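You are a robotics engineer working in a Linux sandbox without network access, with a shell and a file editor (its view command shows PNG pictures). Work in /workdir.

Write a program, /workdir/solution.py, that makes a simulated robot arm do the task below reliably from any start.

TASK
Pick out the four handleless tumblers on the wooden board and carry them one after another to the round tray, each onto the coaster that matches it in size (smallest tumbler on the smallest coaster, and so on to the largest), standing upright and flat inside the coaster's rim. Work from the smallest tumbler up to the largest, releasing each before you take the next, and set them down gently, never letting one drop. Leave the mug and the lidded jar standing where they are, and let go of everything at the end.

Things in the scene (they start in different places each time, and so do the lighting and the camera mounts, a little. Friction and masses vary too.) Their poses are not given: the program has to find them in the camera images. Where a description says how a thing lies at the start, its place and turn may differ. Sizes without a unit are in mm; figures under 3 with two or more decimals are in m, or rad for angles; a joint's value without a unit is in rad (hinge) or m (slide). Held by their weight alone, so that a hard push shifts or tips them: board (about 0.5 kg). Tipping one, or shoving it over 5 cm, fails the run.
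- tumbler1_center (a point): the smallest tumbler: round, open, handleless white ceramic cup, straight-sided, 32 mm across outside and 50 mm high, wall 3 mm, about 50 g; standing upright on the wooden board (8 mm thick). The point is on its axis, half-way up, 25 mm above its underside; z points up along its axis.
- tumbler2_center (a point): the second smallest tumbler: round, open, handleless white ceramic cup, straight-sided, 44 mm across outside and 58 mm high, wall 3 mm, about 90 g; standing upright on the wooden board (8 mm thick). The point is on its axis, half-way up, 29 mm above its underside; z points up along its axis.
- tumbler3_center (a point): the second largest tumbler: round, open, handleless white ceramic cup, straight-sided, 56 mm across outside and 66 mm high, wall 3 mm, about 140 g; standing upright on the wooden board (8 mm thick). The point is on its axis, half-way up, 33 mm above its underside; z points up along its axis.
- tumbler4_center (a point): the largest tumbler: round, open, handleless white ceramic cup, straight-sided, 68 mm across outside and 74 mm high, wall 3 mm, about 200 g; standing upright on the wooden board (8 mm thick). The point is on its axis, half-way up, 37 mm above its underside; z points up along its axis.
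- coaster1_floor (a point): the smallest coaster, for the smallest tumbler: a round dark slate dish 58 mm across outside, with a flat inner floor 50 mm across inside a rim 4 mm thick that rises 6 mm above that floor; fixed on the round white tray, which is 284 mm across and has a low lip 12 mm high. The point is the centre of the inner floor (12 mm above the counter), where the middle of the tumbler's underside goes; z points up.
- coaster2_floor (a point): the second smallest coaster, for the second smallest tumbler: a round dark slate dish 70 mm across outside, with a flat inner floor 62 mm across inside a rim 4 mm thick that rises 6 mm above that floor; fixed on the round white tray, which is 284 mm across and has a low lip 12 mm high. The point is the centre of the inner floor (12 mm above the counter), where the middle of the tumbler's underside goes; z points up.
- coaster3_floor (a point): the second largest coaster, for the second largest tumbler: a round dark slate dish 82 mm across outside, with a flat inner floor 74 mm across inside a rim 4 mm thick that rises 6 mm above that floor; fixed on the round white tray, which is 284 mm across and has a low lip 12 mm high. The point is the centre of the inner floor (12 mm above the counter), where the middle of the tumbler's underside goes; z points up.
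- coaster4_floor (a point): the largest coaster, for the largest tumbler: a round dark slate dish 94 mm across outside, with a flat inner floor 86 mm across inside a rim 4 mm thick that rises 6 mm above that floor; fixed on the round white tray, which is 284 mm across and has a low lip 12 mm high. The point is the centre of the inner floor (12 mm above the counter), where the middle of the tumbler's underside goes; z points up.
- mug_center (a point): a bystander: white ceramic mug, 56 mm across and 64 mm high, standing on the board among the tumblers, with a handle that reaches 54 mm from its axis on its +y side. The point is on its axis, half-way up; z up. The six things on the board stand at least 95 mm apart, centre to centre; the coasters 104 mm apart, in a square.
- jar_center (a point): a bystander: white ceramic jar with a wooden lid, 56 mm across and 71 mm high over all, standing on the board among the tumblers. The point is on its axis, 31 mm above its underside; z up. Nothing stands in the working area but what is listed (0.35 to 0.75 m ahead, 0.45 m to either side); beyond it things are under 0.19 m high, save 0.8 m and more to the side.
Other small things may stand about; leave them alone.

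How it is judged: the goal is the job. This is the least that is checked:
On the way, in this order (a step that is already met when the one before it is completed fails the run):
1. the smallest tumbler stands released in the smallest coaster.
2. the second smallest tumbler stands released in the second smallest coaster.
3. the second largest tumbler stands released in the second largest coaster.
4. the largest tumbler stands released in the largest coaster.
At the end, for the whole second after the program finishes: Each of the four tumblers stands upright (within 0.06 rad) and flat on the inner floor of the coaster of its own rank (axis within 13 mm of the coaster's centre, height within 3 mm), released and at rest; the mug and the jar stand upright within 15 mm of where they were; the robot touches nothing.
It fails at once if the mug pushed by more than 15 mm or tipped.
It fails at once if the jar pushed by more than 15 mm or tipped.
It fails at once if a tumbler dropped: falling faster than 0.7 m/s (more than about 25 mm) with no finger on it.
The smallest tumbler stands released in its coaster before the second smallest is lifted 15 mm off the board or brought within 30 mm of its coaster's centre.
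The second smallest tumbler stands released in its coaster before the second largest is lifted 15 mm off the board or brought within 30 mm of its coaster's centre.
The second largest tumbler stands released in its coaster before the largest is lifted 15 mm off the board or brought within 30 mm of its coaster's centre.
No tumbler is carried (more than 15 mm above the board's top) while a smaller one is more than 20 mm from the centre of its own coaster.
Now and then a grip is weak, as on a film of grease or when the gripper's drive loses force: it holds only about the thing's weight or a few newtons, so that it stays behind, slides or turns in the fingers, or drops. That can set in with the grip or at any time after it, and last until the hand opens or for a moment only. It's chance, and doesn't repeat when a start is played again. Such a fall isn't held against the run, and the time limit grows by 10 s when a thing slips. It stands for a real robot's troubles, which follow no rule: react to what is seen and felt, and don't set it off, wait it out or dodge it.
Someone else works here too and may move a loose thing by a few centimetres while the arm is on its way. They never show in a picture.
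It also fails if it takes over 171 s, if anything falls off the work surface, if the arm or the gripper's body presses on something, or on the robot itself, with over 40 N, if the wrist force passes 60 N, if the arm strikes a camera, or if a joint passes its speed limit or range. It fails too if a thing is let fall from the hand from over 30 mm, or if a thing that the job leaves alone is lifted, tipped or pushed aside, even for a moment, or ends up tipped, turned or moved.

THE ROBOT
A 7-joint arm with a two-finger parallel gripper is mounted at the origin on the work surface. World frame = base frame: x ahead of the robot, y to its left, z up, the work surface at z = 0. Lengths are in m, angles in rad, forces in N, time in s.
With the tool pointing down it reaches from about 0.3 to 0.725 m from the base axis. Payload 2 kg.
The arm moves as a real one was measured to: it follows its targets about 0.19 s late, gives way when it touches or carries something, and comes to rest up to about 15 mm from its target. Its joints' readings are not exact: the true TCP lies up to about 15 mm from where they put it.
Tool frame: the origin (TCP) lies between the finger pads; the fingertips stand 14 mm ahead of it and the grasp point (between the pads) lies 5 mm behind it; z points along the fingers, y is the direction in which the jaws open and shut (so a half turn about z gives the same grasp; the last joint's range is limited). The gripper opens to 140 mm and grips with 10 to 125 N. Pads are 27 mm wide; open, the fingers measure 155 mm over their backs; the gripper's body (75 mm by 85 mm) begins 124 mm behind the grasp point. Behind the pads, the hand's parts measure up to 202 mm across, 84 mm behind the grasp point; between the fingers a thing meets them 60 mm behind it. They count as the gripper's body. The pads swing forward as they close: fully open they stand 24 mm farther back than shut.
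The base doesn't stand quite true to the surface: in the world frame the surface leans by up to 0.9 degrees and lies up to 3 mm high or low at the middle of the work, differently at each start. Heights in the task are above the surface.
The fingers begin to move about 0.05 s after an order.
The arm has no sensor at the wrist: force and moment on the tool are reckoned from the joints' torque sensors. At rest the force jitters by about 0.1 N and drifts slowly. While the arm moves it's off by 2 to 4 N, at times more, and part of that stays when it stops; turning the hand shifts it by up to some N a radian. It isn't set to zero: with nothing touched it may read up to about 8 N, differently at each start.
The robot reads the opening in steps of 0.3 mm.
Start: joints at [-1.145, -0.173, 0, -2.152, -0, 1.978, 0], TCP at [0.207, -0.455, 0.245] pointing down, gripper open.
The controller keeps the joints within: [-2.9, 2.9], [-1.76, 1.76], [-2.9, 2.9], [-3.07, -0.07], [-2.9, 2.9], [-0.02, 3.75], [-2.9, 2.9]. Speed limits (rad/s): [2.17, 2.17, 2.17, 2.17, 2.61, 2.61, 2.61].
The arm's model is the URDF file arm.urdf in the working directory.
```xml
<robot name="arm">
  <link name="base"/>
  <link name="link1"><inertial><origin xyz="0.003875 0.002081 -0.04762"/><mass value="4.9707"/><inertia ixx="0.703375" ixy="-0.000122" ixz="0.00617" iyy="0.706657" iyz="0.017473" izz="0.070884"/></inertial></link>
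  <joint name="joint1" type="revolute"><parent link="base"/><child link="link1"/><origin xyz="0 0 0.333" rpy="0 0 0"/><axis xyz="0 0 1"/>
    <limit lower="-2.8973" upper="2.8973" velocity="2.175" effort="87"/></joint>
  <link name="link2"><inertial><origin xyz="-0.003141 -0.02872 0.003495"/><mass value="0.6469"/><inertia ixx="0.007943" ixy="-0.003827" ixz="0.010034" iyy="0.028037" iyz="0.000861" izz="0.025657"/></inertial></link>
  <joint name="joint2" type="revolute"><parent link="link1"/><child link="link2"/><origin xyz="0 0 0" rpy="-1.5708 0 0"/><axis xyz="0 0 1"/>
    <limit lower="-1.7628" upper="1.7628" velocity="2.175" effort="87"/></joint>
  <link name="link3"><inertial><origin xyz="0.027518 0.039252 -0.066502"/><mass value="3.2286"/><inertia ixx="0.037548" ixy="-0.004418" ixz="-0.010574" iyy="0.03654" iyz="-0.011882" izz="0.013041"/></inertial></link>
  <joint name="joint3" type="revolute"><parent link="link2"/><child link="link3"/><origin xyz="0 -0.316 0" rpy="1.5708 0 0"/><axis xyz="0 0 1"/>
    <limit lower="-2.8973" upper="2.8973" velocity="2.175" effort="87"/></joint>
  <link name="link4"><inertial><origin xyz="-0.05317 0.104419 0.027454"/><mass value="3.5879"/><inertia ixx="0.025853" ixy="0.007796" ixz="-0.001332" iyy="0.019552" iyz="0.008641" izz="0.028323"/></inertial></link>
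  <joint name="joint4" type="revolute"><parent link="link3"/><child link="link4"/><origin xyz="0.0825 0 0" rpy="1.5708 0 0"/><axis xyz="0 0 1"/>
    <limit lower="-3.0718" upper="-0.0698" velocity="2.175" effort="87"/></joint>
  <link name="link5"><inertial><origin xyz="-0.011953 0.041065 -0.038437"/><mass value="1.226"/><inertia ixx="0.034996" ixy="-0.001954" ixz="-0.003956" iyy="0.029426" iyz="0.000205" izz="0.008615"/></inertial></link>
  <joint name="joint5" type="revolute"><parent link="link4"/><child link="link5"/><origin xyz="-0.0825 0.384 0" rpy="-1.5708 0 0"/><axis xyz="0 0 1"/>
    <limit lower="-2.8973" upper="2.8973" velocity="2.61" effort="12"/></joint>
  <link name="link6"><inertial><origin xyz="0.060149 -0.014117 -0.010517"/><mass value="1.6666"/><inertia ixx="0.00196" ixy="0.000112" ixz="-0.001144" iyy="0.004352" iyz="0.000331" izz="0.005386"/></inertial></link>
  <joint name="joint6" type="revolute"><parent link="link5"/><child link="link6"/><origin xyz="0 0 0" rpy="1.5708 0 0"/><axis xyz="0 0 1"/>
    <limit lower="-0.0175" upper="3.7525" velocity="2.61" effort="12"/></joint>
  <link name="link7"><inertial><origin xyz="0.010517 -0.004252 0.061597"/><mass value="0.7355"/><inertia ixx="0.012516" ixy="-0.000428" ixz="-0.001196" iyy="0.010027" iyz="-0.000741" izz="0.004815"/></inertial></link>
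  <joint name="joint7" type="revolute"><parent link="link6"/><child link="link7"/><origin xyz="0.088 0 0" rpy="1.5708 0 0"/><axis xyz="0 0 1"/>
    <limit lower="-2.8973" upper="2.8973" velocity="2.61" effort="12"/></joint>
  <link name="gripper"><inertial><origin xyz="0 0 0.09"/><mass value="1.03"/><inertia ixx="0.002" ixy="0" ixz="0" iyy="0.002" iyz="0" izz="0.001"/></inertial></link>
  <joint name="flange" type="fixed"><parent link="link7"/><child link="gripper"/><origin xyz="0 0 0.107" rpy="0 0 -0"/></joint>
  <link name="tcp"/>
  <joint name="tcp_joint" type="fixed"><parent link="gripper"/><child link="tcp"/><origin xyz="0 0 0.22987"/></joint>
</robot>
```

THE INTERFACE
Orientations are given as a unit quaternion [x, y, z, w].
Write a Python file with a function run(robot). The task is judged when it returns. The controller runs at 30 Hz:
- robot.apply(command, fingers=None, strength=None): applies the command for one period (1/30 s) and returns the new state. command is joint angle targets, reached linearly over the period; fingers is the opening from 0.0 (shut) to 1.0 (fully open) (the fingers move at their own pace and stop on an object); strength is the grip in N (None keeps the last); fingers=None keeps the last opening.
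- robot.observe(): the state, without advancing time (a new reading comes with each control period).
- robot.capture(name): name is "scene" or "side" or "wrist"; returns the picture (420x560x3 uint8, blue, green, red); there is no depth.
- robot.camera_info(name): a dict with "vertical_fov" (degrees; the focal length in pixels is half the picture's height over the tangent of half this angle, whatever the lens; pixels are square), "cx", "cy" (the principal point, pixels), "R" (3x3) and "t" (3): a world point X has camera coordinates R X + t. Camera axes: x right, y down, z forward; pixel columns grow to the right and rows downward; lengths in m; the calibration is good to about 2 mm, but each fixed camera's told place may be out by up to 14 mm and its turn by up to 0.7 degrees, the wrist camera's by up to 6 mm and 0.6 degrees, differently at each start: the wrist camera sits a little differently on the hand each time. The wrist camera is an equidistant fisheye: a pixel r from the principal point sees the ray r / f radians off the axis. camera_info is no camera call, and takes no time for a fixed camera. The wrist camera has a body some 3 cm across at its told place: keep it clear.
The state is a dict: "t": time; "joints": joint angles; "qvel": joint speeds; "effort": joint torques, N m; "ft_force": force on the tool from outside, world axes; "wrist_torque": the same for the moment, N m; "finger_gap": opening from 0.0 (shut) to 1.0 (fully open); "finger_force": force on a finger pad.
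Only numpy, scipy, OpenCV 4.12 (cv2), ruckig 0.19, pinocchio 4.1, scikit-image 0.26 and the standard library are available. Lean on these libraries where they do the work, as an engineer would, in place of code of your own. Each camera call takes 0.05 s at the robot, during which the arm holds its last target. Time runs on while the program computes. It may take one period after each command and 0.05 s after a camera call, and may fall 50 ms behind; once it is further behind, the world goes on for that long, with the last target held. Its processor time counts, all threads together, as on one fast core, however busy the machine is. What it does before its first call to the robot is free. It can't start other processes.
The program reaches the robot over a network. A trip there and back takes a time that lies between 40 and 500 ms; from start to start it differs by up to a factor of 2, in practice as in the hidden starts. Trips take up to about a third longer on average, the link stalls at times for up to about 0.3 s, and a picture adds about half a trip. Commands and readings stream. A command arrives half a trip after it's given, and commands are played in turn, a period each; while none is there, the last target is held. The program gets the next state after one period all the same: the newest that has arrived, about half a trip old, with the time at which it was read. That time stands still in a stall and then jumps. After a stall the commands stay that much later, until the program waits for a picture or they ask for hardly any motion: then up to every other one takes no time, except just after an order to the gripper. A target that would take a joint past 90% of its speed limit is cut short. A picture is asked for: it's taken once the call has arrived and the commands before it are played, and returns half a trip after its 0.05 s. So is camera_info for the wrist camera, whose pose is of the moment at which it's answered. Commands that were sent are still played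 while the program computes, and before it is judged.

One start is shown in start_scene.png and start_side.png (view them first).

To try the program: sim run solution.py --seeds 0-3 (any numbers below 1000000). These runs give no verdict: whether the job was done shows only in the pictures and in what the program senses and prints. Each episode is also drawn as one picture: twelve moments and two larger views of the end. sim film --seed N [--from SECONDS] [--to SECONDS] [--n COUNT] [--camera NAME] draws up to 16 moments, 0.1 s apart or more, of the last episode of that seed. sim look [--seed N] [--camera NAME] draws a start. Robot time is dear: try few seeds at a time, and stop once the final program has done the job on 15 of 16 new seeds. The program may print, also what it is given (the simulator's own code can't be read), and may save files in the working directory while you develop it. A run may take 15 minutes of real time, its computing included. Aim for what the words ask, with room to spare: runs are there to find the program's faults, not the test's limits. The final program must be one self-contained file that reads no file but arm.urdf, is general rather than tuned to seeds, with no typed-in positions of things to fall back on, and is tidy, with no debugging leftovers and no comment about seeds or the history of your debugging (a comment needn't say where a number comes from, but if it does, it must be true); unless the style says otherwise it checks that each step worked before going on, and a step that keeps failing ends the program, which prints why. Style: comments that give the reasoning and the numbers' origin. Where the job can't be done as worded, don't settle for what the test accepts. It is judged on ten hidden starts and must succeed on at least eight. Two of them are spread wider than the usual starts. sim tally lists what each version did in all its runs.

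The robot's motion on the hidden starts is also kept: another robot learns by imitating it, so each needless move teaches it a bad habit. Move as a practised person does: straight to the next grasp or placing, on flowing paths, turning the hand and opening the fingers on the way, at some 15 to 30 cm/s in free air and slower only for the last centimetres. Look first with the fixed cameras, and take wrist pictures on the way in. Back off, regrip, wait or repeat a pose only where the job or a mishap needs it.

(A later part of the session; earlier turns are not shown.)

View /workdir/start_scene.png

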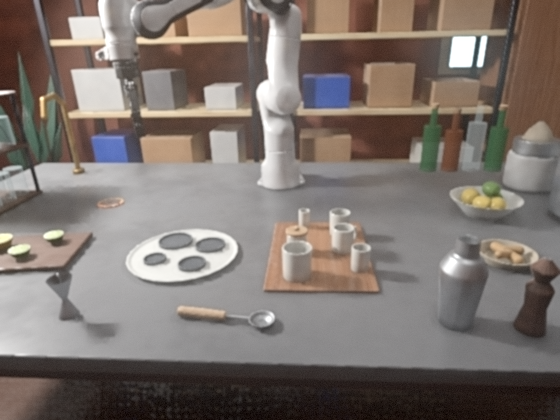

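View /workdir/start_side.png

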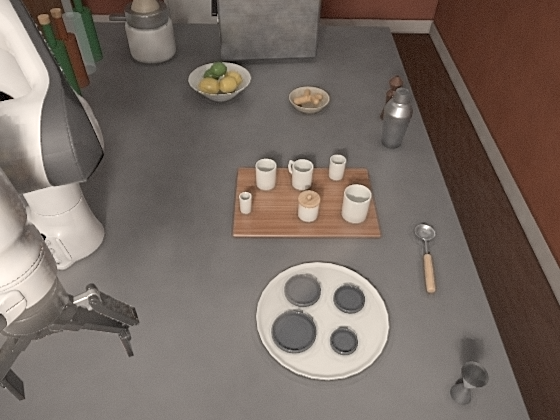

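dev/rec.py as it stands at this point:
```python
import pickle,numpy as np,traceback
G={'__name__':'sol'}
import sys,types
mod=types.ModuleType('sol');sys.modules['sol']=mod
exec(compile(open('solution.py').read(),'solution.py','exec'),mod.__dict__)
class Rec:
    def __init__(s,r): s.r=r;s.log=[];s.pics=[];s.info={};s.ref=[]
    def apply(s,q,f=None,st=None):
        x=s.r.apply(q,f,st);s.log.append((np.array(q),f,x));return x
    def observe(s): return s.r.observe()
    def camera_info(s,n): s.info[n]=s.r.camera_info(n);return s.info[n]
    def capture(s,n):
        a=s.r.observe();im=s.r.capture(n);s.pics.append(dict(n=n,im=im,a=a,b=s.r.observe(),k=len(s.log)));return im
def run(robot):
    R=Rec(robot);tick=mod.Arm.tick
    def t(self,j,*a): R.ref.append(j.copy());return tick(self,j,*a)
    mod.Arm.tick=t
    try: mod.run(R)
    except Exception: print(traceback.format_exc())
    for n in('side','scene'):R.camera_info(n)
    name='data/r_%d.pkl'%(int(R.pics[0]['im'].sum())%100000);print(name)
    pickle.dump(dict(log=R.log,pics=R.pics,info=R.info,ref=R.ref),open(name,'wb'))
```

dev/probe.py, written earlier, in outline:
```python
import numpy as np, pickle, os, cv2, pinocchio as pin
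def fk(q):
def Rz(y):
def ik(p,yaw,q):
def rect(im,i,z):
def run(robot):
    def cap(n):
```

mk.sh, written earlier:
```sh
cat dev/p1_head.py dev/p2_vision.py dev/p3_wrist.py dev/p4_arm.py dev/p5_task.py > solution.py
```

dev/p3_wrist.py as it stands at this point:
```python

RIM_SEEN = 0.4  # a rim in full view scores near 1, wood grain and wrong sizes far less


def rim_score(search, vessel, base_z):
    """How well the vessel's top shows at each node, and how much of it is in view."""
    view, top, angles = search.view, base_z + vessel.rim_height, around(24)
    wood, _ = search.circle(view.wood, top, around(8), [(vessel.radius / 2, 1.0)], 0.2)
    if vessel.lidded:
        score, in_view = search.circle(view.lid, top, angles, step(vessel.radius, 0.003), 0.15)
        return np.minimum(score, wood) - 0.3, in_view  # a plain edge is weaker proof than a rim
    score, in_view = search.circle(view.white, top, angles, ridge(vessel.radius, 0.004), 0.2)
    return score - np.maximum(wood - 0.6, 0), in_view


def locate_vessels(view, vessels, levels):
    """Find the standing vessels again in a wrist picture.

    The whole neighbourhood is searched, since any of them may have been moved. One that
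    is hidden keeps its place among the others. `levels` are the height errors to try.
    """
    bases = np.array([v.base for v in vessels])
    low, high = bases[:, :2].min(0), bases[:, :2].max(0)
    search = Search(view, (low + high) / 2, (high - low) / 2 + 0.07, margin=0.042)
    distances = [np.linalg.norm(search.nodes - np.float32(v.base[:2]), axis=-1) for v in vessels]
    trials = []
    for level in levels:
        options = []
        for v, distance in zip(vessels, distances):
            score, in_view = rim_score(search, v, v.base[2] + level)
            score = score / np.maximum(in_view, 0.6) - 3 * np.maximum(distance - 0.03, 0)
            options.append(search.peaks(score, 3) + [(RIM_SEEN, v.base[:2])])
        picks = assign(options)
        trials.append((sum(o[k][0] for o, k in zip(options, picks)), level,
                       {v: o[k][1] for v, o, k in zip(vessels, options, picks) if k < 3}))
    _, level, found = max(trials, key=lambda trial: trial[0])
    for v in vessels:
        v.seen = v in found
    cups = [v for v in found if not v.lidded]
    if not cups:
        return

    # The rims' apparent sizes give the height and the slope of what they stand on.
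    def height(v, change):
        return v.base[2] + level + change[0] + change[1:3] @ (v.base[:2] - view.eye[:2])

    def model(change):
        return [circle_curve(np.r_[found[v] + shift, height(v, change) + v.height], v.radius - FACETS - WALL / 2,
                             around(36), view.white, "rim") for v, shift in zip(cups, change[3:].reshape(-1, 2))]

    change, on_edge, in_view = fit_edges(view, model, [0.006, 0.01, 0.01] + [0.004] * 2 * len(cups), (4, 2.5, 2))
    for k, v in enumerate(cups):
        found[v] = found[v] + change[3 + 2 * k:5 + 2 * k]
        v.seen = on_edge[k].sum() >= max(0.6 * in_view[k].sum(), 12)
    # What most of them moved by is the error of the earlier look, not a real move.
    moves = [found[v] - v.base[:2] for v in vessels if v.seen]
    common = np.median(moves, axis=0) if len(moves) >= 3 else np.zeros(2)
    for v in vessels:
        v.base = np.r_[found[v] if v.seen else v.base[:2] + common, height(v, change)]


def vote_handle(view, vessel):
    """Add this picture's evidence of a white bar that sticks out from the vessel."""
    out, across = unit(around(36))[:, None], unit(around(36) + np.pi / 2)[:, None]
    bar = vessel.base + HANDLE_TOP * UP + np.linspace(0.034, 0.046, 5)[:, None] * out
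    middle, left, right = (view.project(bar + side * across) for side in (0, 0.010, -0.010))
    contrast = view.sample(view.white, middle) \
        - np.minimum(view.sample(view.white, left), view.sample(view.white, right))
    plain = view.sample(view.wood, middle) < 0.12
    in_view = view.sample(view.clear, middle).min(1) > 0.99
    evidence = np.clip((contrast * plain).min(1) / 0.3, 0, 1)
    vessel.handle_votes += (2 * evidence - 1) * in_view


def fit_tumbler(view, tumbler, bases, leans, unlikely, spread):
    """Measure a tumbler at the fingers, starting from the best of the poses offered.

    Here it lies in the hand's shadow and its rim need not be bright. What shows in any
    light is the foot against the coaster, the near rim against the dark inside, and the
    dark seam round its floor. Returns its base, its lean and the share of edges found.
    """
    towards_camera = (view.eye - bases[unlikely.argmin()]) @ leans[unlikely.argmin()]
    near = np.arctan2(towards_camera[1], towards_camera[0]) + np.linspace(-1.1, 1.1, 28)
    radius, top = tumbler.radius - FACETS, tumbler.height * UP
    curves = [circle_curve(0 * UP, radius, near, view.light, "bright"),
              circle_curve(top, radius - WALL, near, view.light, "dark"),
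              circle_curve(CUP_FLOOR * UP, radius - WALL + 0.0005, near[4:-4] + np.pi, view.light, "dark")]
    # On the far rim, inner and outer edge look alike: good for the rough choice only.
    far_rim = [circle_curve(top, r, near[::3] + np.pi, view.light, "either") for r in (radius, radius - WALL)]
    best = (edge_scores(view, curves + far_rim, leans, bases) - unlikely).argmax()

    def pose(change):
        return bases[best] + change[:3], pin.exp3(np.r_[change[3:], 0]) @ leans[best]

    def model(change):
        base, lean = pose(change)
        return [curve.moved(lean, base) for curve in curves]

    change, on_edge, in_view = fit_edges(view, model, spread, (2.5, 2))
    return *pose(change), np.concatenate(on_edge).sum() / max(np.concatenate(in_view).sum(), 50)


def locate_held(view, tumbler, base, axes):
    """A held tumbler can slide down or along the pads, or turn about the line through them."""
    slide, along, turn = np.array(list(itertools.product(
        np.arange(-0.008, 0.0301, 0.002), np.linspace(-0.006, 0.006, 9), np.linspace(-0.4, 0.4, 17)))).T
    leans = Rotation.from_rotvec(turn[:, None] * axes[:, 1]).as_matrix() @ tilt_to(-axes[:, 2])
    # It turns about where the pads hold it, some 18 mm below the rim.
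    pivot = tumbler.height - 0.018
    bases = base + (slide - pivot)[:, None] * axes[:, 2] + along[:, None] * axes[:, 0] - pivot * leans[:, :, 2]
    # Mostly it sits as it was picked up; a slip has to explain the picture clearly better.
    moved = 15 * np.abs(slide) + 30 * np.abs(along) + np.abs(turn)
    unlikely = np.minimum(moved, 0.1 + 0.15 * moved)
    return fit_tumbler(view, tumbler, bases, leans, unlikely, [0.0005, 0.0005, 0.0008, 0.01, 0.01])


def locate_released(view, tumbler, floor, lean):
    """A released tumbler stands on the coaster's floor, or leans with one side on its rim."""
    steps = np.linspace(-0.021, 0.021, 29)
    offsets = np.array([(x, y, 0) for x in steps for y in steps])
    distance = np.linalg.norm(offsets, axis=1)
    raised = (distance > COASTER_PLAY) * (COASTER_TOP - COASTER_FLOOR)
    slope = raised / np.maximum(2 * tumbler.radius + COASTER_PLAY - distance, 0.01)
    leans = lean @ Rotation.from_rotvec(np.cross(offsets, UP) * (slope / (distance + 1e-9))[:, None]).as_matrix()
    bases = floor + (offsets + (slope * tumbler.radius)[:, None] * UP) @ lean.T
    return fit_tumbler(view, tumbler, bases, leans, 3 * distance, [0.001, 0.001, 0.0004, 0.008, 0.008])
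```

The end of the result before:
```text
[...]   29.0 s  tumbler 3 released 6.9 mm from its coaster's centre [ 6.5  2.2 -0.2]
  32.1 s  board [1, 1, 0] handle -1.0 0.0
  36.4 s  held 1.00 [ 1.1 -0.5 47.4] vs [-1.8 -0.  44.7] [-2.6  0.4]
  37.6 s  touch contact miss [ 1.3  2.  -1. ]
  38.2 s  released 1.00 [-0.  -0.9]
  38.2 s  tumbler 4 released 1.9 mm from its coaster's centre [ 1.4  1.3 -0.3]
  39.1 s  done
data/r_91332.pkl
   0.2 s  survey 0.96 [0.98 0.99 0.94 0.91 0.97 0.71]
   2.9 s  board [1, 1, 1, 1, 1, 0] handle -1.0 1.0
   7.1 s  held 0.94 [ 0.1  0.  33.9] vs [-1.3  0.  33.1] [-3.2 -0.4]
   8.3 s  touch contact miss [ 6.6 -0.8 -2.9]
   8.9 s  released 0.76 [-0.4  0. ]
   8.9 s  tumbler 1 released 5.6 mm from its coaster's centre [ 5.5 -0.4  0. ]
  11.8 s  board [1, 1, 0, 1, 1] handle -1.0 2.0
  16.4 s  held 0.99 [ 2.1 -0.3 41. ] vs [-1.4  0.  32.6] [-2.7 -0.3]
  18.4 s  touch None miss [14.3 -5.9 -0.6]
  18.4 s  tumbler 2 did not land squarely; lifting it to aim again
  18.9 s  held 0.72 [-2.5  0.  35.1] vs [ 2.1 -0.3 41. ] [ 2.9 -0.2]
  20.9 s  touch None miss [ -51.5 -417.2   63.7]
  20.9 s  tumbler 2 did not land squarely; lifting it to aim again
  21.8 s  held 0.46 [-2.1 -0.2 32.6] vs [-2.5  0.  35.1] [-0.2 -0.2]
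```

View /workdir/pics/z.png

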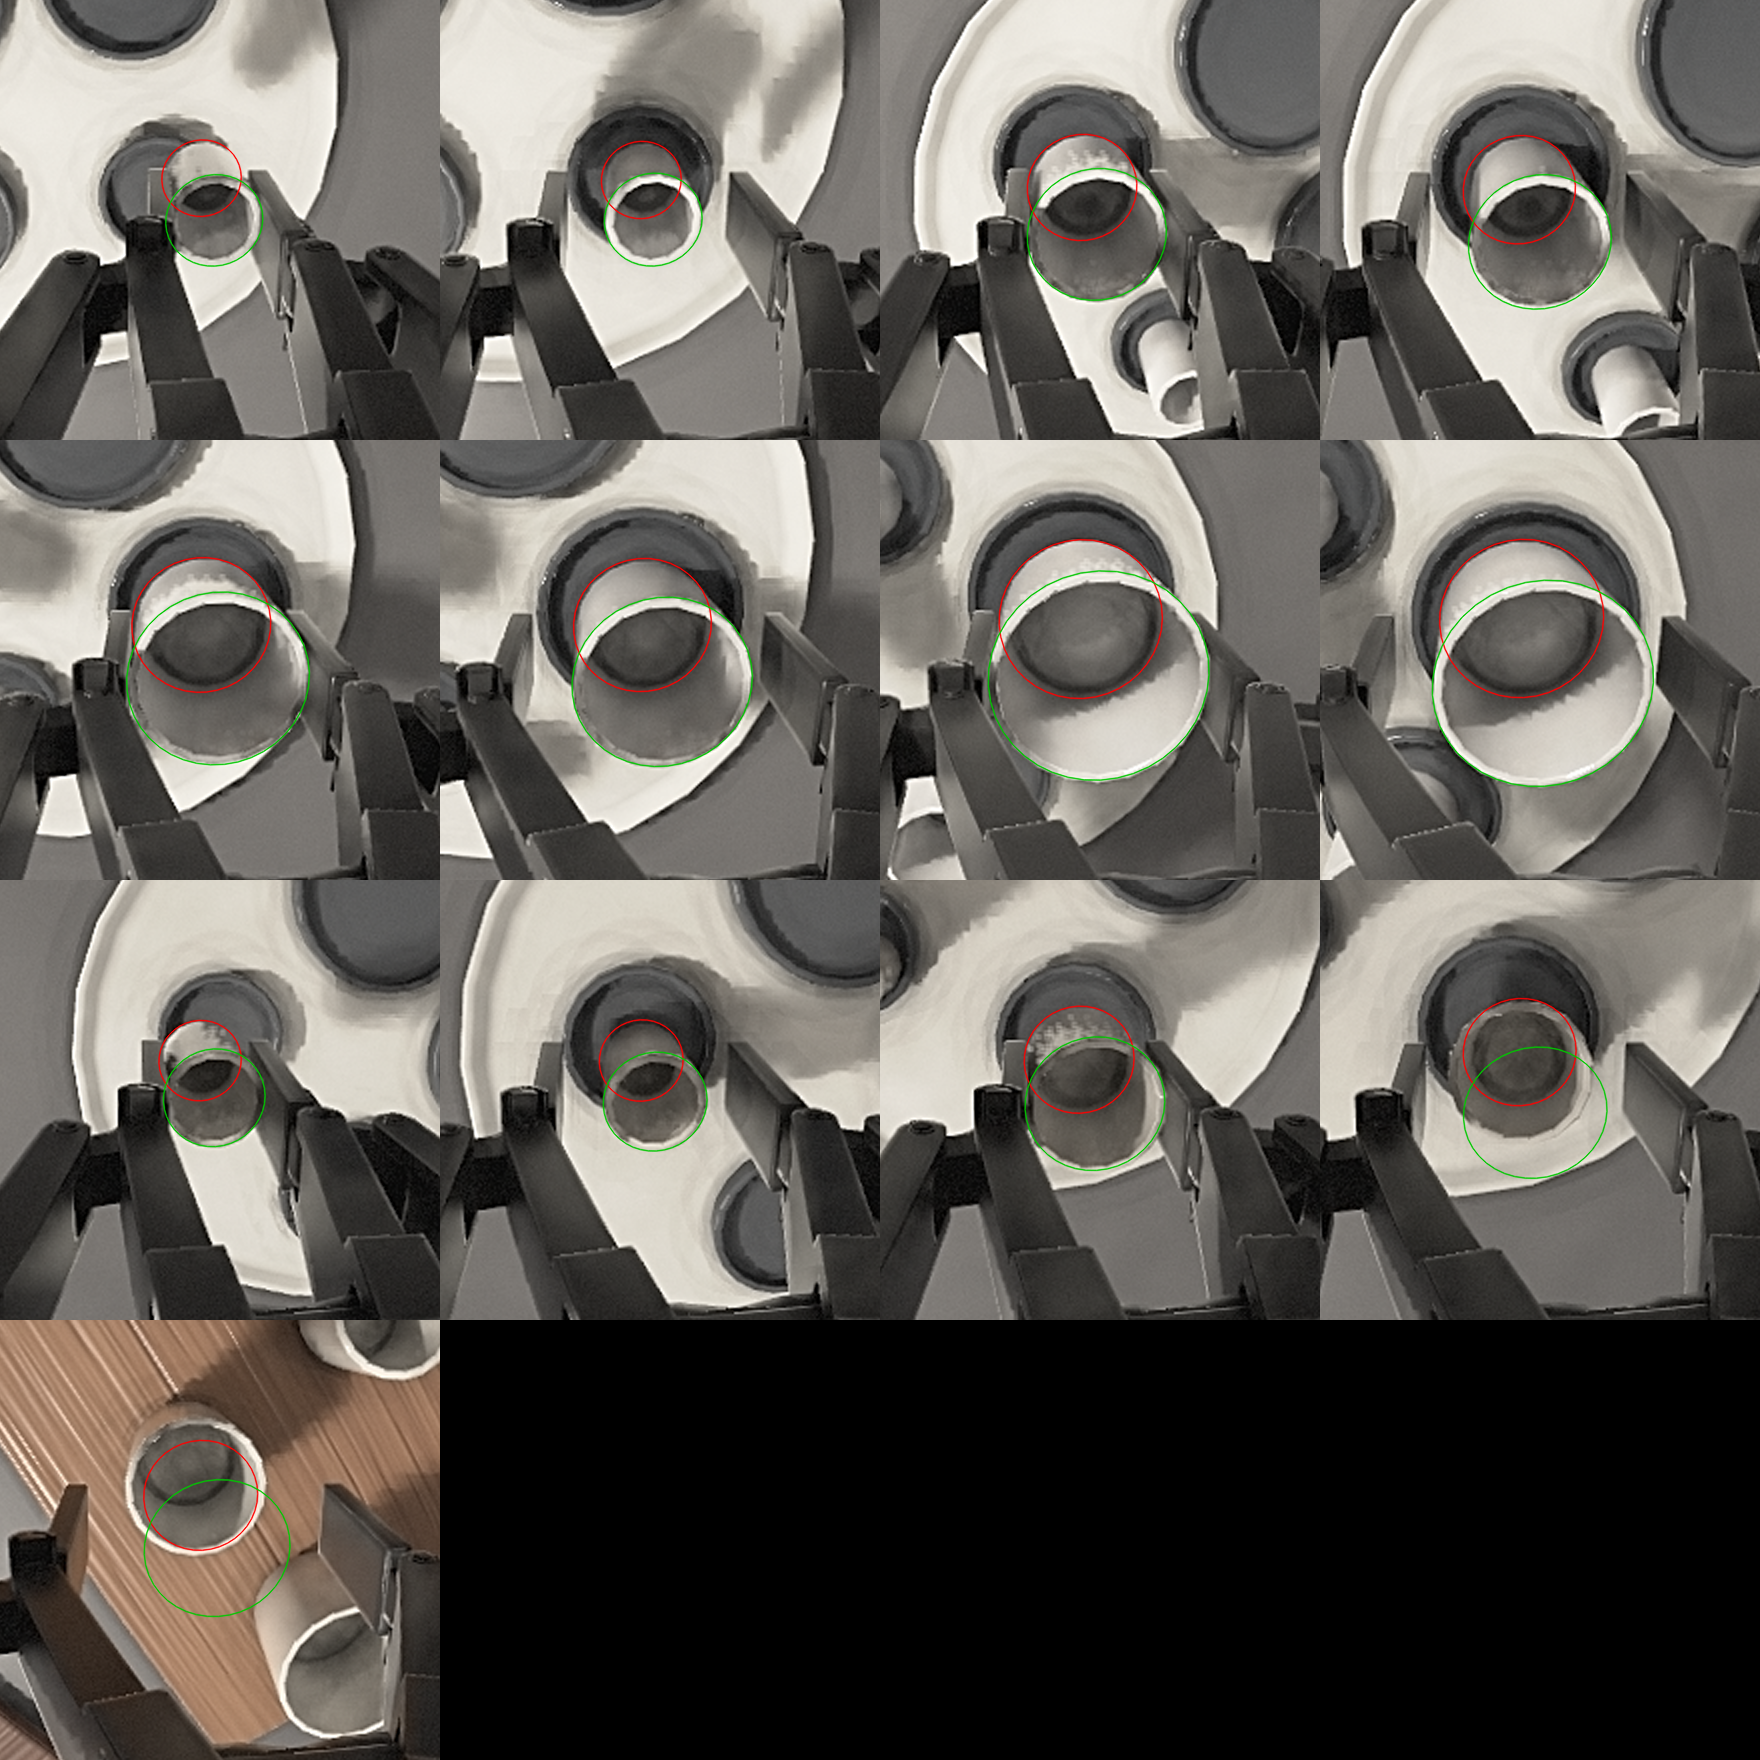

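```bash
cd /workdir; sed -i 's/v.radius - FACETS - WALL \/ 2,/v.radius - WALL \/ 2,/' dev/p3_wrist.py; sh dev/mk.sh; sim run dev/rec.py --seeds 4-9 | grep -v ' tray '
```

```text
seed 4: ran (41.82 s, 0.63 s of it while the program computed)
  peaks (forces smoothed over 0.04 s; joint_speed as a share of its limit): {'wrist_N': 6.73, 'joint_speed': 0.38}
  printed:
       0.3 s  survey 0.84 [0.78 0.71 0.97 0.85 0.81 0.6 ]
       4.7 s  board [1, 1, 0, 1, 1, 1] handle 0.0 1.0
       6.6 s  grip 29.7 39.1 err [-0.6 -1.8  0.2]
       9.3 s  held 1.00 [-1.5 -0.6 38. ] vs [-1.5 -0.  35.7] [-1.  0.]
      11.1 s  touch contact miss [ 0.5  0.  -6.5]
      11.8 s  released 0.89 [-0.1  0.3]
      11.8 s  tumbler 1 released 1.7 mm from its coaster's centre [ 1.   1.3 -0.2]
      15.0 s  board [1, 0, 0, 0, 0] handle 0.0 1.0
      16.5 s  grip 42.9 39.6 err [ 0.2 -2.3  0.1]
      19.5 s  held 0.96 [-2.  -0.5 37.2] vs [-2.  -0.  34.8] [-0.8  0.1]
      21.1 s  touch contact miss [ 0.2 -0.  -5.9]
      21.8 s  released 0.88 [0.2 0.1]
      21.8 s  tumbler 2 released 1.5 mm from its coaster's centre [ 0.9  1.2 -0.2]
      24.2 s  board [1, 1, 1, 1] handle 0.0 1.0
      25.6 s  grip 53.5 40.7 err [-1.4 -0.3 -0. ]
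      28.1 s  held 0.86 [-1.3 -0.4 37.8] vs [-0.  -0.  39.4] [-0.8  0. ]
      29.5 s  touch contact miss [ 0.2  0.2 -0.7]
      30.2 s  released 0.92 [0.  0.2]
      30.2 s  tumbler 3 released 1.0 mm from its coaster's centre [ 0.9 -0.3 -0.2]
      33.1 s  board [1, 1, 0] handle 0.0 1.0
      34.6 s  grip 67.3 41.6 err [ 0.5 -1.3  0.3]
      37.3 s  held 0.96 [ 0.2 -0.2 48.8] vs [-1.4 -0.  46.1] [-3.6  0. ]
      38.8 s  touch contact miss [ 1.3 -0.5 -1.8]
      39.4 s  released 0.82 [-0.   0.3]
      39.4 s  tumbler 4 released 1.8 mm from its coaster's centre [-1.8 -0.2 -0.3]
      40.2 s  done
    data/r_25652.pkl
seed 5: ran (43.25 s, 0.67 s of it while the program computed)
  peaks (forces smoothed over 0.04 s; joint_speed as a share of its limit): {'wrist_N': 6.53, 'joint_speed': 0.43}
  printed:
       0.4 s  survey 0.79 [0.99 0.9  0.9  0.93 0.9  0.66]
       3.4 s  board [1, 0, 0, 0, 0, 0] handle 0.0 0.0
       5.2 s  grip 29.4 39.2 err [ 0.  -0.   0.3]
       7.9 s  held 0.74 [-1.6 -0.3 37.8] vs [-0.  -0.  35.8] [-0.7 -0. ]
       9.6 s  touch contact miss [-0.3 -1.8 -6. ]
      10.3 s  released 0.97 [-0.2  0.2]
      10.3 s  tumbler 1 released 1.2 mm from its coaster's centre [ 1.2 -0.1 -0.2]
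      13.3 s  board [1, 0, 1, 1, 1] handle 0.0 1.0
      14.8 s  grip 42.6 39.6 err [-0.6  0.9  0.5]
      17.9 s  held 0.99 [ 0.5 -0.5 37.7] vs [ 0.5 -0.  35.1] [-0.6  0.3]
      19.5 s  touch contact miss [ 0.4 -0.1 -5.7]
      20.1 s  released 0.91 [-0.3  0.3]
      20.1 s  tumbler 2 released 1.9 mm from its coaster's centre [ 1.2  1.4 -0.2]
      23.2 s  board [1, 1, 1, 0] handle 0.0 2.0
      24.6 s  grip 54.1 40.6 err [0.3 0.2 0.4]
      28.2 s  held 1.00 [-1.  -0.3 38.2] vs [ 0.1  0.  39.8] [-1.   0.3]
      29.6 s  touch contact miss [ 1.9 -0.3 -0.3]
      30.2 s  released 0.99 [-0.5 -0.5]
      30.2 s  tumbler 3 released 2.6 mm from its coaster's centre [ 2.6  0.3 -0.2]
      33.7 s  board [1, 1, 1] handle 0.0 2.0
      35.1 s  grip 67.7 41.4 err [0.6 0.9 1.1]
      38.8 s  held 0.99 [ 0.9  0.3 47.3] vs [-1.   0.  46.9] [-1.  -0.5]
      40.2 s  touch contact miss [ 1.4  0.3 -2.3]
      40.9 s  released 1.00 [-0.4 -0.6]
      40.9 s  tumbler 4 released 1.7 mm from its coaster's centre [ 1.6 -0.4 -0.2]
      41.7 s  done
    data/r_85019.pkl
seed 6: ran (38.4 s, 0.65 s of it while the program computed)
  peaks (forces smoothed over 0.04 s; joint_speed as a share of its limit): {'wrist_N': 5.72, 'joint_speed': 0.47}
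  printed:
       0.2 s  survey 0.91 [0.63 0.92 0.91 0.84 0.87 0.61]
       4.4 s  board [1, 0, 0, 0, 0, 0] handle 0.0 0.0
       6.0 s  grip 30.0 39.1 err [ 0.1 -2.3 -0.1]
       9.0 s  held 0.87 [-3.6 -0.6 33.6] vs [-2.1 -0.  35.4] [-0.5 -0.2]
      10.7 s  touch contact miss [ 0.9 -0.6 -2.5]
      11.2 s  released 1.00 [-0.2  0.5]
      11.2 s  tumbler 1 released 1.8 mm from its coaster's centre [ 1.8  0.2 -0.2]
      13.5 s  board [1, 1, 0, 1, 1] handle 0.0 1.0
      15.1 s  grip 41.9 39.6 err [ 0.3 -1.4  0.5]
      17.3 s  held 0.91 [ 0.  -0.4 39.2] vs [-0.7 -0.  35.1] [-3.3  1.1]
      18.8 s  touch contact miss [ 1.5 -0.7 -5.7]
      19.2 s  released 1.00 [-0.  -0.3]
      19.2 s  tumbler 2 released 0.9 mm from its coaster's centre [ 0.8 -0.4 -0.2]
      21.4 s  board [1, 0, 1, 1] handle -1.0 1.1
      22.8 s  grip 53.8 40.4 err [ 0.  -0.6  0.6]
      25.2 s  held 0.73 [-0.1 -0.4 40.5] vs [-0.2 -0.  40. ] [-0.4  0.2]
      26.8 s  touch contact miss [ 1.2 -0.4 -4.7]
      27.3 s  released 0.92 [-0.1  0.1]
      27.3 s  tumbler 3 released 1.5 mm from its coaster's centre [ 0.9 -1.2 -0.2]
      30.1 s  board [1, 0, 0] handle -1.0 1.1
      31.4 s  grip 67.0 38.4 err [ 0.5 -0.9 -0.1]
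      34.3 s  held 0.69 [-0.6 -0.5 46.7] vs [-0.7 -0.  45.7] [ 0.2 -0. ]
      35.5 s  touch contact miss [ 1.1  0.4 -0.9]
      36.0 s  released 0.93 [-0.   0.1]
      36.0 s  tumbler 4 released 1.5 mm from its coaster's centre [ 1.5  0.1 -0.3]
      36.8 s  done
    data/r_75397.pkl
seed 7: ran (44.43 s, 0.61 s of it while the program computed)
  peaks (forces smoothed over 0.04 s; joint_speed as a share of its limit): {'wrist_N': 6.15, 'joint_speed': 0.33}
  printed:
       0.3 s  survey 0.78 [0.92 0.97 0.94 1.   0.95 0.72]
       3.2 s  board [1, 0, 0, 1, 1, 1] handle 0.0 0.0
       5.0 s  grip 29.7 39.2 err [-0.1  0.6  0.5]
       8.0 s  held 0.84 [-0.9 -0.2 38.2] vs [ 0.6  0.  36. ] [-1.3 -0.1]
       9.9 s  touch contact miss [ 0.2 -1.5 -7.6]
      10.5 s  released 0.88 [-0.3  0.2]
      10.5 s  tumbler 1 released 0.6 mm from its coaster's centre [ 0.5  0.2 -0.2]
      13.9 s  board [1, 1, 1, 1, 1] handle -1.0 0.0
      15.4 s  grip 42.2 39.7 err [0.7 1.7 0.3]
      18.9 s  held 0.99 [ 2.2 -0.5 39.3] vs [ 1.4  0.  35. ] [-2.4 -0. ]
      20.6 s  touch contact miss [ 1.4 -0.5 -7.6]
      21.2 s  released 0.93 [-0.6 -0.5]
      21.2 s  tumbler 2 released 1.8 mm from its coaster's centre [-0.6 -1.8 -0.2]
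      25.0 s  board [1, 0, 0, 0] handle -0.5 0.0
      26.4 s  grip 54.8 38.7 err [0.5 0.8 0.6]
      29.7 s  held 0.99 [ 1.  -0.  42.6] vs [-0.8  0.  40. ] [-0.9 -0.3]
      31.5 s  touch contact miss [  0.8   0.  -10.5]
      32.2 s  released 0.84 [-0.6 -0.6]
      32.2 s  tumbler 3 released 1.8 mm from its coaster's centre [ 1.1 -1.4 -0. ]
      35.1 s  board [1, 0, 0] handle -0.5 0.0
      36.4 s  grip 67.3 41.4 err [0.9 0.1 0.7]
      39.8 s  held 0.99 [ 2.9  0.2 52.7] vs [-1.  -0.  46.5] [-2.4 -0.4]
      41.3 s  touch contact miss [ 1.3 -1.  -5.4]
      41.9 s  released 0.96 [-0.3 -0.6]
      41.9 s  tumbler 4 released 2.2 mm from its coaster's centre [ 0.6 -2.1 -0.3]
      42.7 s  done
    data/r_29440.pkl
seed 8: ran (39.27 s, 0.6 s of it while the program computed)
  peaks (forces smoothed over 0.04 s; joint_speed as a share of its limit): {'wrist_N': 6.9, 'joint_speed': 0.7}
  printed:
       0.3 s  survey 0.82 [0.97 0.96 0.94 0.98 0.9  0.67]
       4.2 s  board [1, 1, 1, 1, 0, 1] handle -1.0 0.0
       6.4 s  grip 30.0 39.1 err [ 0.3 -0.7  0.2]
       9.0 s  held 0.91 [-1.4  0.1 34. ] vs [-0.4 -0.  35.7] [-2.4 -0. ]
      10.4 s  touch contact miss [1.6 0.4 0.2]
      11.0 s  released 0.84 [-0.2 -0. ]
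      11.0 s  tumbler 1 released 1.6 mm from its coaster's centre [ 1.5  0.4 -0.2]
      13.4 s  board [1, 1, 1, 0, 1] handle -2.0 0.0
      14.9 s  grip 41.9 34.5 err [ 0.1 -0.4  0.1]
      17.5 s  held 0.97 [ 1.6 -0.5 41.1] vs [-0.1 -0.  34.7] [-2.1 -0.1]
      19.4 s  touch contact miss [  2.1   0.1 -11.1]
      20.0 s  released 0.84 [-0.2 -0.1]
      20.0 s  tumbler 2 released 1.2 mm from its coaster's centre [-1.  -0.7 -0.3]
      23.1 s  board [1, 1, 0, 0] handle -2.0 0.0
      24.4 s  grip 53.5 39.9 err [ 0.3 -0.7  0.2]
      27.0 s  held 0.99 [ 1.7 -0.6 45.7] vs [-0.5 -0.  39.6] [-2.2  0.2]
      28.6 s  touch contact miss [ 1.5 -0.3 -5.9]
      29.2 s  released 0.79 [-0.3 -0. ]
      29.2 s  tumbler 3 released 1.4 mm from its coaster's centre [ 0.5 -1.3 -0.1]
      31.3 s  board [1, 0, 0] handle -2.0 0.0
      32.6 s  grip 66.3 41.3 err [1.1 0.2 0.8]
      34.8 s  held 1.00 [ 1.7 -0.3 52.7] vs [-1.1  0.  46.6] [-2.2  0.1]
      36.3 s  touch contact miss [ 1.9 -0.2 -4.4]
      36.9 s  released 1.00 [-0.1 -0.8]
      36.9 s  tumbler 4 released 2.5 mm from its coaster's centre [ 1.8 -1.7 -0.2]
      37.7 s  done
    data/r_53782.pkl
seed 9: ran (41.66 s, 0.56 s of it while the program computed)
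  peaks (forces smoothed over 0.04 s; joint_speed as a share of its limit): {'wrist_N': 14.8, 'joint_speed': 0.57}
  printed:
       0.3 s  survey 0.84 [0.91 0.94 0.94 0.93 0.95 0.69]
       3.1 s  board [1, 1, 1, 1, 0, 1] handle -1.0 0.0
       4.9 s  grip 30.4 39.2 err [0.2 0.1 0.5]
       7.8 s  held 0.71 [-1.4 -0.  35.9] vs [-0.  0. 36.] [-0.5 -0.3]
       9.6 s  touch contact miss [ 0.  -1.6 -5.4]
      10.2 s  released 0.87 [-0.1  0.3]
      10.2 s  tumbler 1 released 1.4 mm from its coaster's centre [-0.1 -1.4 -0.1]
      12.7 s  board [1, 1, 0, 0, 1] handle 0.0 0.0
      14.1 s  grip 42.6 39.4 err [ 0.6 -0.3  0.5]
      16.7 s  held 1.00 [-0.5 -0.2 35.6] vs [-0.7  0.  35.1] [-1.1 -0.2]
      18.4 s  touch contact miss [ 1.7 -0.5 -5. ]
      19.0 s  released 0.93 [-0.2 -0.4]
      19.0 s  tumbler 2 released 2.1 mm from its coaster's centre [ 1.4 -1.6 -0.2]
      21.7 s  board [1, 0, 1, 1] handle 0.5 0.7
      23.0 s  grip 76.9 33.1 err [10.7 -2.3 14.9]
      23.0 s  no firm grip on tumbler 3
      24.5 s  board [1, 0, 1, 1] handle -0.5 1.4
      25.9 s  grip 55.1 40.4 err [ 0.7 -0.3  0.5]
      28.4 s  held 0.97 [-0.3  0.1 42.6] vs [-0.4 -0.  39.9] [ 0.5 -0.6]
      30.2 s  touch contact miss [  0.4   0.2 -10.8]
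      30.8 s  released 0.84 [-0.7 -0.7]
      30.8 s  tumbler 3 released 0.1 mm from its coaster's centre [ 0. -0. -0.]
      33.2 s  board [1, 1, 1] handle -0.5 1.4
      34.5 s  grip 67.7 41.5 err [0.7 0.8 1.1]
      37.4 s  held 0.88 [ 0.1  0.1 47.3] vs [-0.5  0.  46.9] [-0.7 -0.2]
      38.7 s  touch contact miss [ 0.5 -1.   0.3]
      39.3 s  released 0.99 [-0.6 -0.1]
      39.3 s  tumbler 4 released 3.1 mm from its coaster's centre [ 2.  -2.4 -0.2]
      40.1 s  done
    data/r_60866.pkl
seed 4 drawn, picture: /workdir/pics/film_25_4.png
seed 5 drawn, picture: /workdir/pics/film_25_5.png
seed 6 drawn, picture: /workdir/pics/film_25_6.png
seed 7 drawn, picture: /workdir/pics/film_25_7.png
seed 8 drawn, picture: /workdir/pics/film_25_8.png
seed 9 drawn, picture: /workdir/pics/film_25_9.png
6 run
```

```bash
cd /workdir; cat > dev/tr.py <<'E'
import pickle,sys,numpy as np
sys.path.insert(0,'dev');from probe import fk
np.set_printoptions(precision=1,suppress=True,linewidth=200)
d=pickle.load(open(sys.argv[1],'rb'));a,b=map(float,sys.argv[2:4]);st=int(sys.argv[4]) if len(sys.argv)>4 else 1
for k,((q,f,s),r) in enumerate(zip(d['log'],d['ref'])):
    if a<=s['t']<=b and k%st==0: print(round(s['t'],2),'ref',fk(r)[0]*1000,'cmd z',round(fk(q)[0][2]*1000,1),'meas',fk(s['joints'])[0]*1000,s['ft_force'],round(f*140),round(s['finger_gap']*140,1),round(s['finger_force'],1))
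E
python dev/tr.py data/r_60866.pkl 21.6 23.6 2; echo; python dev/tr.py data/r_60866.pkl 28.8 31.2 2; OMP_NUM_THREADS=1 python dev/replay.py data/r_60866.pkl data/r_29440.pkl data/r_75397.pkl >/dev/null; sim film --seed 9 --from 20.5 --to 24.5 --n 12 --camera wrist
```

View /workdir/pics/b.png

```text
21.77 ref [ 416.3 -109.   114.1] cmd z 111.6 meas [ 416.  -108.6  114.4] [-4.1  6.5 -2.3] 82 81.8 0.0
21.82 ref [ 416.8 -108.6  113.3] cmd z 104.0 meas [ 416.  -108.7  114.4] [-4.1  6.6 -2.4] 82 81.8 0.0
21.88 ref [ 417.5 -108.   110.8] cmd z 95.8 meas [ 416.1 -108.6  114.4] [-4.1  6.7 -2.5] 82 81.8 0.0
21.96 ref [ 417.7 -107.9  106.1] cmd z 86.8 meas [ 416.  -108.6  114.4] [-4.1  6.6 -2.5] 82 81.8 0.0
22.02 ref [ 417.7 -107.9   99.5] cmd z 79.4 meas [ 416.  -108.6  114.4] [-4.1  6.6 -2.2] 82 81.8 0.0
22.1 ref [ 417.7 -107.9   91.8] cmd z 73.4 meas [ 416.5 -108.4  113.2] [-4.8  5.9 -1.3] 82 81.8 0.0
22.14 ref [ 417.7 -107.9   84. ] cmd z 65.8 meas [ 417.1 -108.2  111.7] [-4.6  5.9 -1. ] 82 81.8 0.0
22.23 ref [ 417.7 -107.9   76.3] cmd z 57.9 meas [ 418.3 -108.   105.9] [-5.   5.5  0.4] 82 81.8 0.0
22.28 ref [ 417.7 -107.9   68.5] cmd z 50.0 meas [ 418.6 -108.1  101. ] [-5.4  4.6 -0.7] 82 81.8 0.0
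22.35 ref [ 417.7 -107.9   60.7] cmd z 43.7 meas [ 418.7 -108.1   93.4] [-4.6  3.8 -1.3] 82 81.8 0.0
22.42 ref [ 417.7 -107.9   53.4] cmd z 42.1 meas [ 418.5 -108.1   85.4] [-4.4  4.7 -1.6] 82 81.8 0.0
22.49 ref [ 417.7 -107.9   47.7] cmd z 42.0 meas [ 418.3 -108.    76.7] [-3.   4.4 -0.8] 82 81.8 0.0
22.56 ref [ 417.7 -107.9   44.1] cmd z 42.8 meas [ 417.5 -107.6   70.1] [-4.   4.3  2.3] 82 82.2 1.5
22.63 ref [ 417.7 -107.9   42.5] cmd z 43.0 meas [ 418.5 -107.8   64. ] [-4.1  3.6  2.3] 82 82.2 0.8
22.68 ref [ 417.7 -107.9   42.3] cmd z 45.3 meas [ 418.9 -108.    59.2] [-3.2  3.3  1.1] 82 82.2 0.6
22.75 ref [ 417.7 -107.9   42.3] cmd z 45.5 meas [ 421.1 -108.5   55.5] [-4.5  5.9 17.5] 0 82.2 9.3
22.83 ref [ 417.7 -107.9   42.3] cmd z 42.7 meas [ 425.3 -109.4   56.7] [-4.3  2.4  5.1] 0 82.2 3.5
22.87 ref [ 417.7 -107.9   42.3] cmd z 42.3 meas [ 426.3 -109.7   56.8] [-4.1  2.3  4.2] 0 82.2 3.2
22.97 ref [ 417.7 -107.9   42.3] cmd z 42.2 meas [ 427.7 -110.    56.7] [-4.3  2.6  4.4] 0 82.2 3.4
22.99 ref [ 417.7 -107.9   42.3] cmd z 42.2 meas [ 427.7 -110.    56.7] [-5.3  3.   6.8] 0 81.2 8.0
23.06 ref [ 417.7 -107.9   42.3] cmd z 41.3 meas [ 428.6 -110.2   57.6] [-6.5  4.5  8.9] 82 76.2 32.6
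23.16 ref [ 417.7 -107.9   42.3] cmd z 41.0 meas [ 428.6 -110.2   57.6] [-5.8  4.1  9.6] 82 76.2 32.8
23.22 ref [ 417.7 -107.9   42.3] cmd z 41.0 meas [ 428.6 -110.2   57.6] [-5.9  3.9  9.5] 82 76.2 32.8
23.27 ref [ 417.7 -107.9   42.3] cmd z 41.0 meas [ 428.6 -110.2   57.6] [-5.9  3.7  9.6] 82 76.2 32.8
23.35 ref [ 417.7 -107.9   42.3] cmd z 44.0 meas [ 428.5 -110.2   57.6] [-5.9  3.7  9.5] 82 76.2 32.8
23.41 ref [ 417.7 -107.9   43.2] cmd z 57.8 meas [ 427.8 -110.    56.9] [-4.6  3.7  2.3] 82 81.8 1.0
23.5 ref [ 417.7 -107.9   46.7] cmd z 74.0 meas [ 426.7 -109.7   55.5] [-5.1  5.6 10.7] 82 82.2 5.0
23.57 ref [ 417.7 -107.9   53.6] cmd z 88.2 meas [ 426.7 -109.7   55.5] [-5.2  5.1 10.6] 82 82.2 5.2

28.87 ref [550.  184.5  66.5] cmd z 65.4 meas [548.9 184.6  81.6] [-2.4  0.7 -2. ] 0 55.1 40.3
28.91 ref [550.  184.5  63.7] cmd z 64.6 meas [549.1 184.4  80.6] [-2.8  0.9 -2.4] 0 55.1 40.3
28.96 ref [550.  184.5  62.2] cmd z 60.9 meas [549.3 184.3  78.4] [-2.4  1.2 -3. ] 0 55.1 40.3
29.07 ref [550.  184.5  60.9] cmd z 59.1 meas [549.4 184.3  71. ] [-1.4  1.3 -3.6] 0 55.1 40.3
29.12 ref [550.  184.5  59.5] cmd z 57.8 meas [549.2 184.3  66.7] [-0.7  0.9 -3.8] 0 55.1 40.3
29.18 ref [550.  184.5  58.2] cmd z 56.5 meas [549.  184.2  63.8] [-0.9  1.5 -3.9] 0 55.1 40.3
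29.26 ref [550.  184.5  56.9] cmd z 55.1 meas [548.8 184.2  61. ] [-1.3  1.9 -2.5] 0 55.1 40.3
29.32 ref [550.  184.5  55.5] cmd z 53.8 meas [548.9 184.2  60. ] [-1.4  1.9 -2.9] 0 55.1 40.3
29.4 ref [550.  184.5  54.2] cmd z 52.5 meas [549.1 184.3  58.7] [-1.1  1.6 -2.3] 0 55.1 40.3
29.46 ref [550.  184.5  52.9] cmd z 51.1 meas [549.2 184.3  57.8] [-1.6  1.8 -2.5] 0 55.1 40.3
29.51 ref [550.  184.5  51.5] cmd z 49.8 meas [549.3 184.3  56.9] [-2.   1.3 -2.4] 0 55.1 40.3
29.57 ref [550.  184.5  50.2] cmd z 48.5 meas [549.4 184.4  55.7] [-1.6  0.4 -1.9] 0 55.1 40.3
29.67 ref [550.  184.5  48.9] cmd z 47.1 meas [549.5 184.4  53.8] [-1.4  0.6 -1.7] 0 55.1 40.3
29.71 ref [550.  184.5  47.5] cmd z 45.8 meas [549.5 184.4  53. ] [-1.5  0.8 -1.8] 0 55.1 40.3
29.8 ref [550.  184.5  46.2] cmd z 44.5 meas [549.5 184.4  51.1] [-1.8  1.2 -1.8] 0 55.1 40.3
29.86 ref [550.  184.5  44.9] cmd z 43.1 meas [549.5 184.4  49.9] [-2.2  1.1 -2.1] 0 55.1 40.3
29.93 ref [550.  184.5  43.5] cmd z 41.8 meas [549.5 184.4  48.5] [-2.6  0.6 -1.7] 0 55.1 40.3
29.99 ref [550.  184.5  42.2] cmd z 40.5 meas [549.5 184.4  47.1] [-2.   0.8 -1.8] 0 55.1 40.3
30.03 ref [550.  184.5  40.9] cmd z 39.1 meas [549.5 184.4  46.3] [-1.7  1.2 -2.2] 0 55.1 40.3
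30.07 ref [550.  184.5  39.5] cmd z 37.8 meas [549.5 184.4  45.5] [-3.4  1.2  3.5] 0 55.1 40.8
30.14 ref [550.  184.5  38.2] cmd z 36.5 meas [550.1 184.6  45.5] [-3.   0.6  0.5] 0 55.1 40.5
30.24 ref [550.  184.5  45.5] cmd z 46.5 meas [550.5 184.7  45.4] [-2.9  1.2  1. ] 82 55.1 40.5
30.31 ref [550.  184.5  45.5] cmd z 48.4 meas [550.7 184.8  45.4] [-3.1  1.2  1.5] 82 55.1 40.5
30.38 ref [550.  184.5  45.5] cmd z 49.1 meas [551.  184.9  45.3] [-3.2  1.3  1.7] 82 55.1 40.6
30.47 ref [550.  184.5  45.5] cmd z 49.5 meas [551.4 185.   45.3] [-3.7  0.9  3. ] 82 55.1 40.6
30.92 ref [550.  184.5  45.7] cmd z 58.4 meas [550.9 184.8  44.2] [-1.7  1.4 -0.2] 82 81.8 0.0
30.94 ref [550.  184.5  47.7] cmd z 69.9 meas [550.9 184.8  44.2] [-1.6  1.3 -0.2] 82 81.8 0.0
31.01 ref [550.  184.5  52.7] cmd z 82.0 meas [550.8 184.8  44.2] [-1.6  1.5 -0.3] 82 81.8 0.0
31.11 ref [550.  184.5  61.1] cmd z 94.4 meas [550.8 184.8  44.2] [-1.6  1.5 -0.3] 82 81.8 0.0
31.17 ref [550.  184.5  72.3] cmd z 104.4 meas [550.8 184.8  44.2] [-1.5  1.6 -0.4] 82 81.8 0.0
picture: /workdir/pics/part_0_9.png
```

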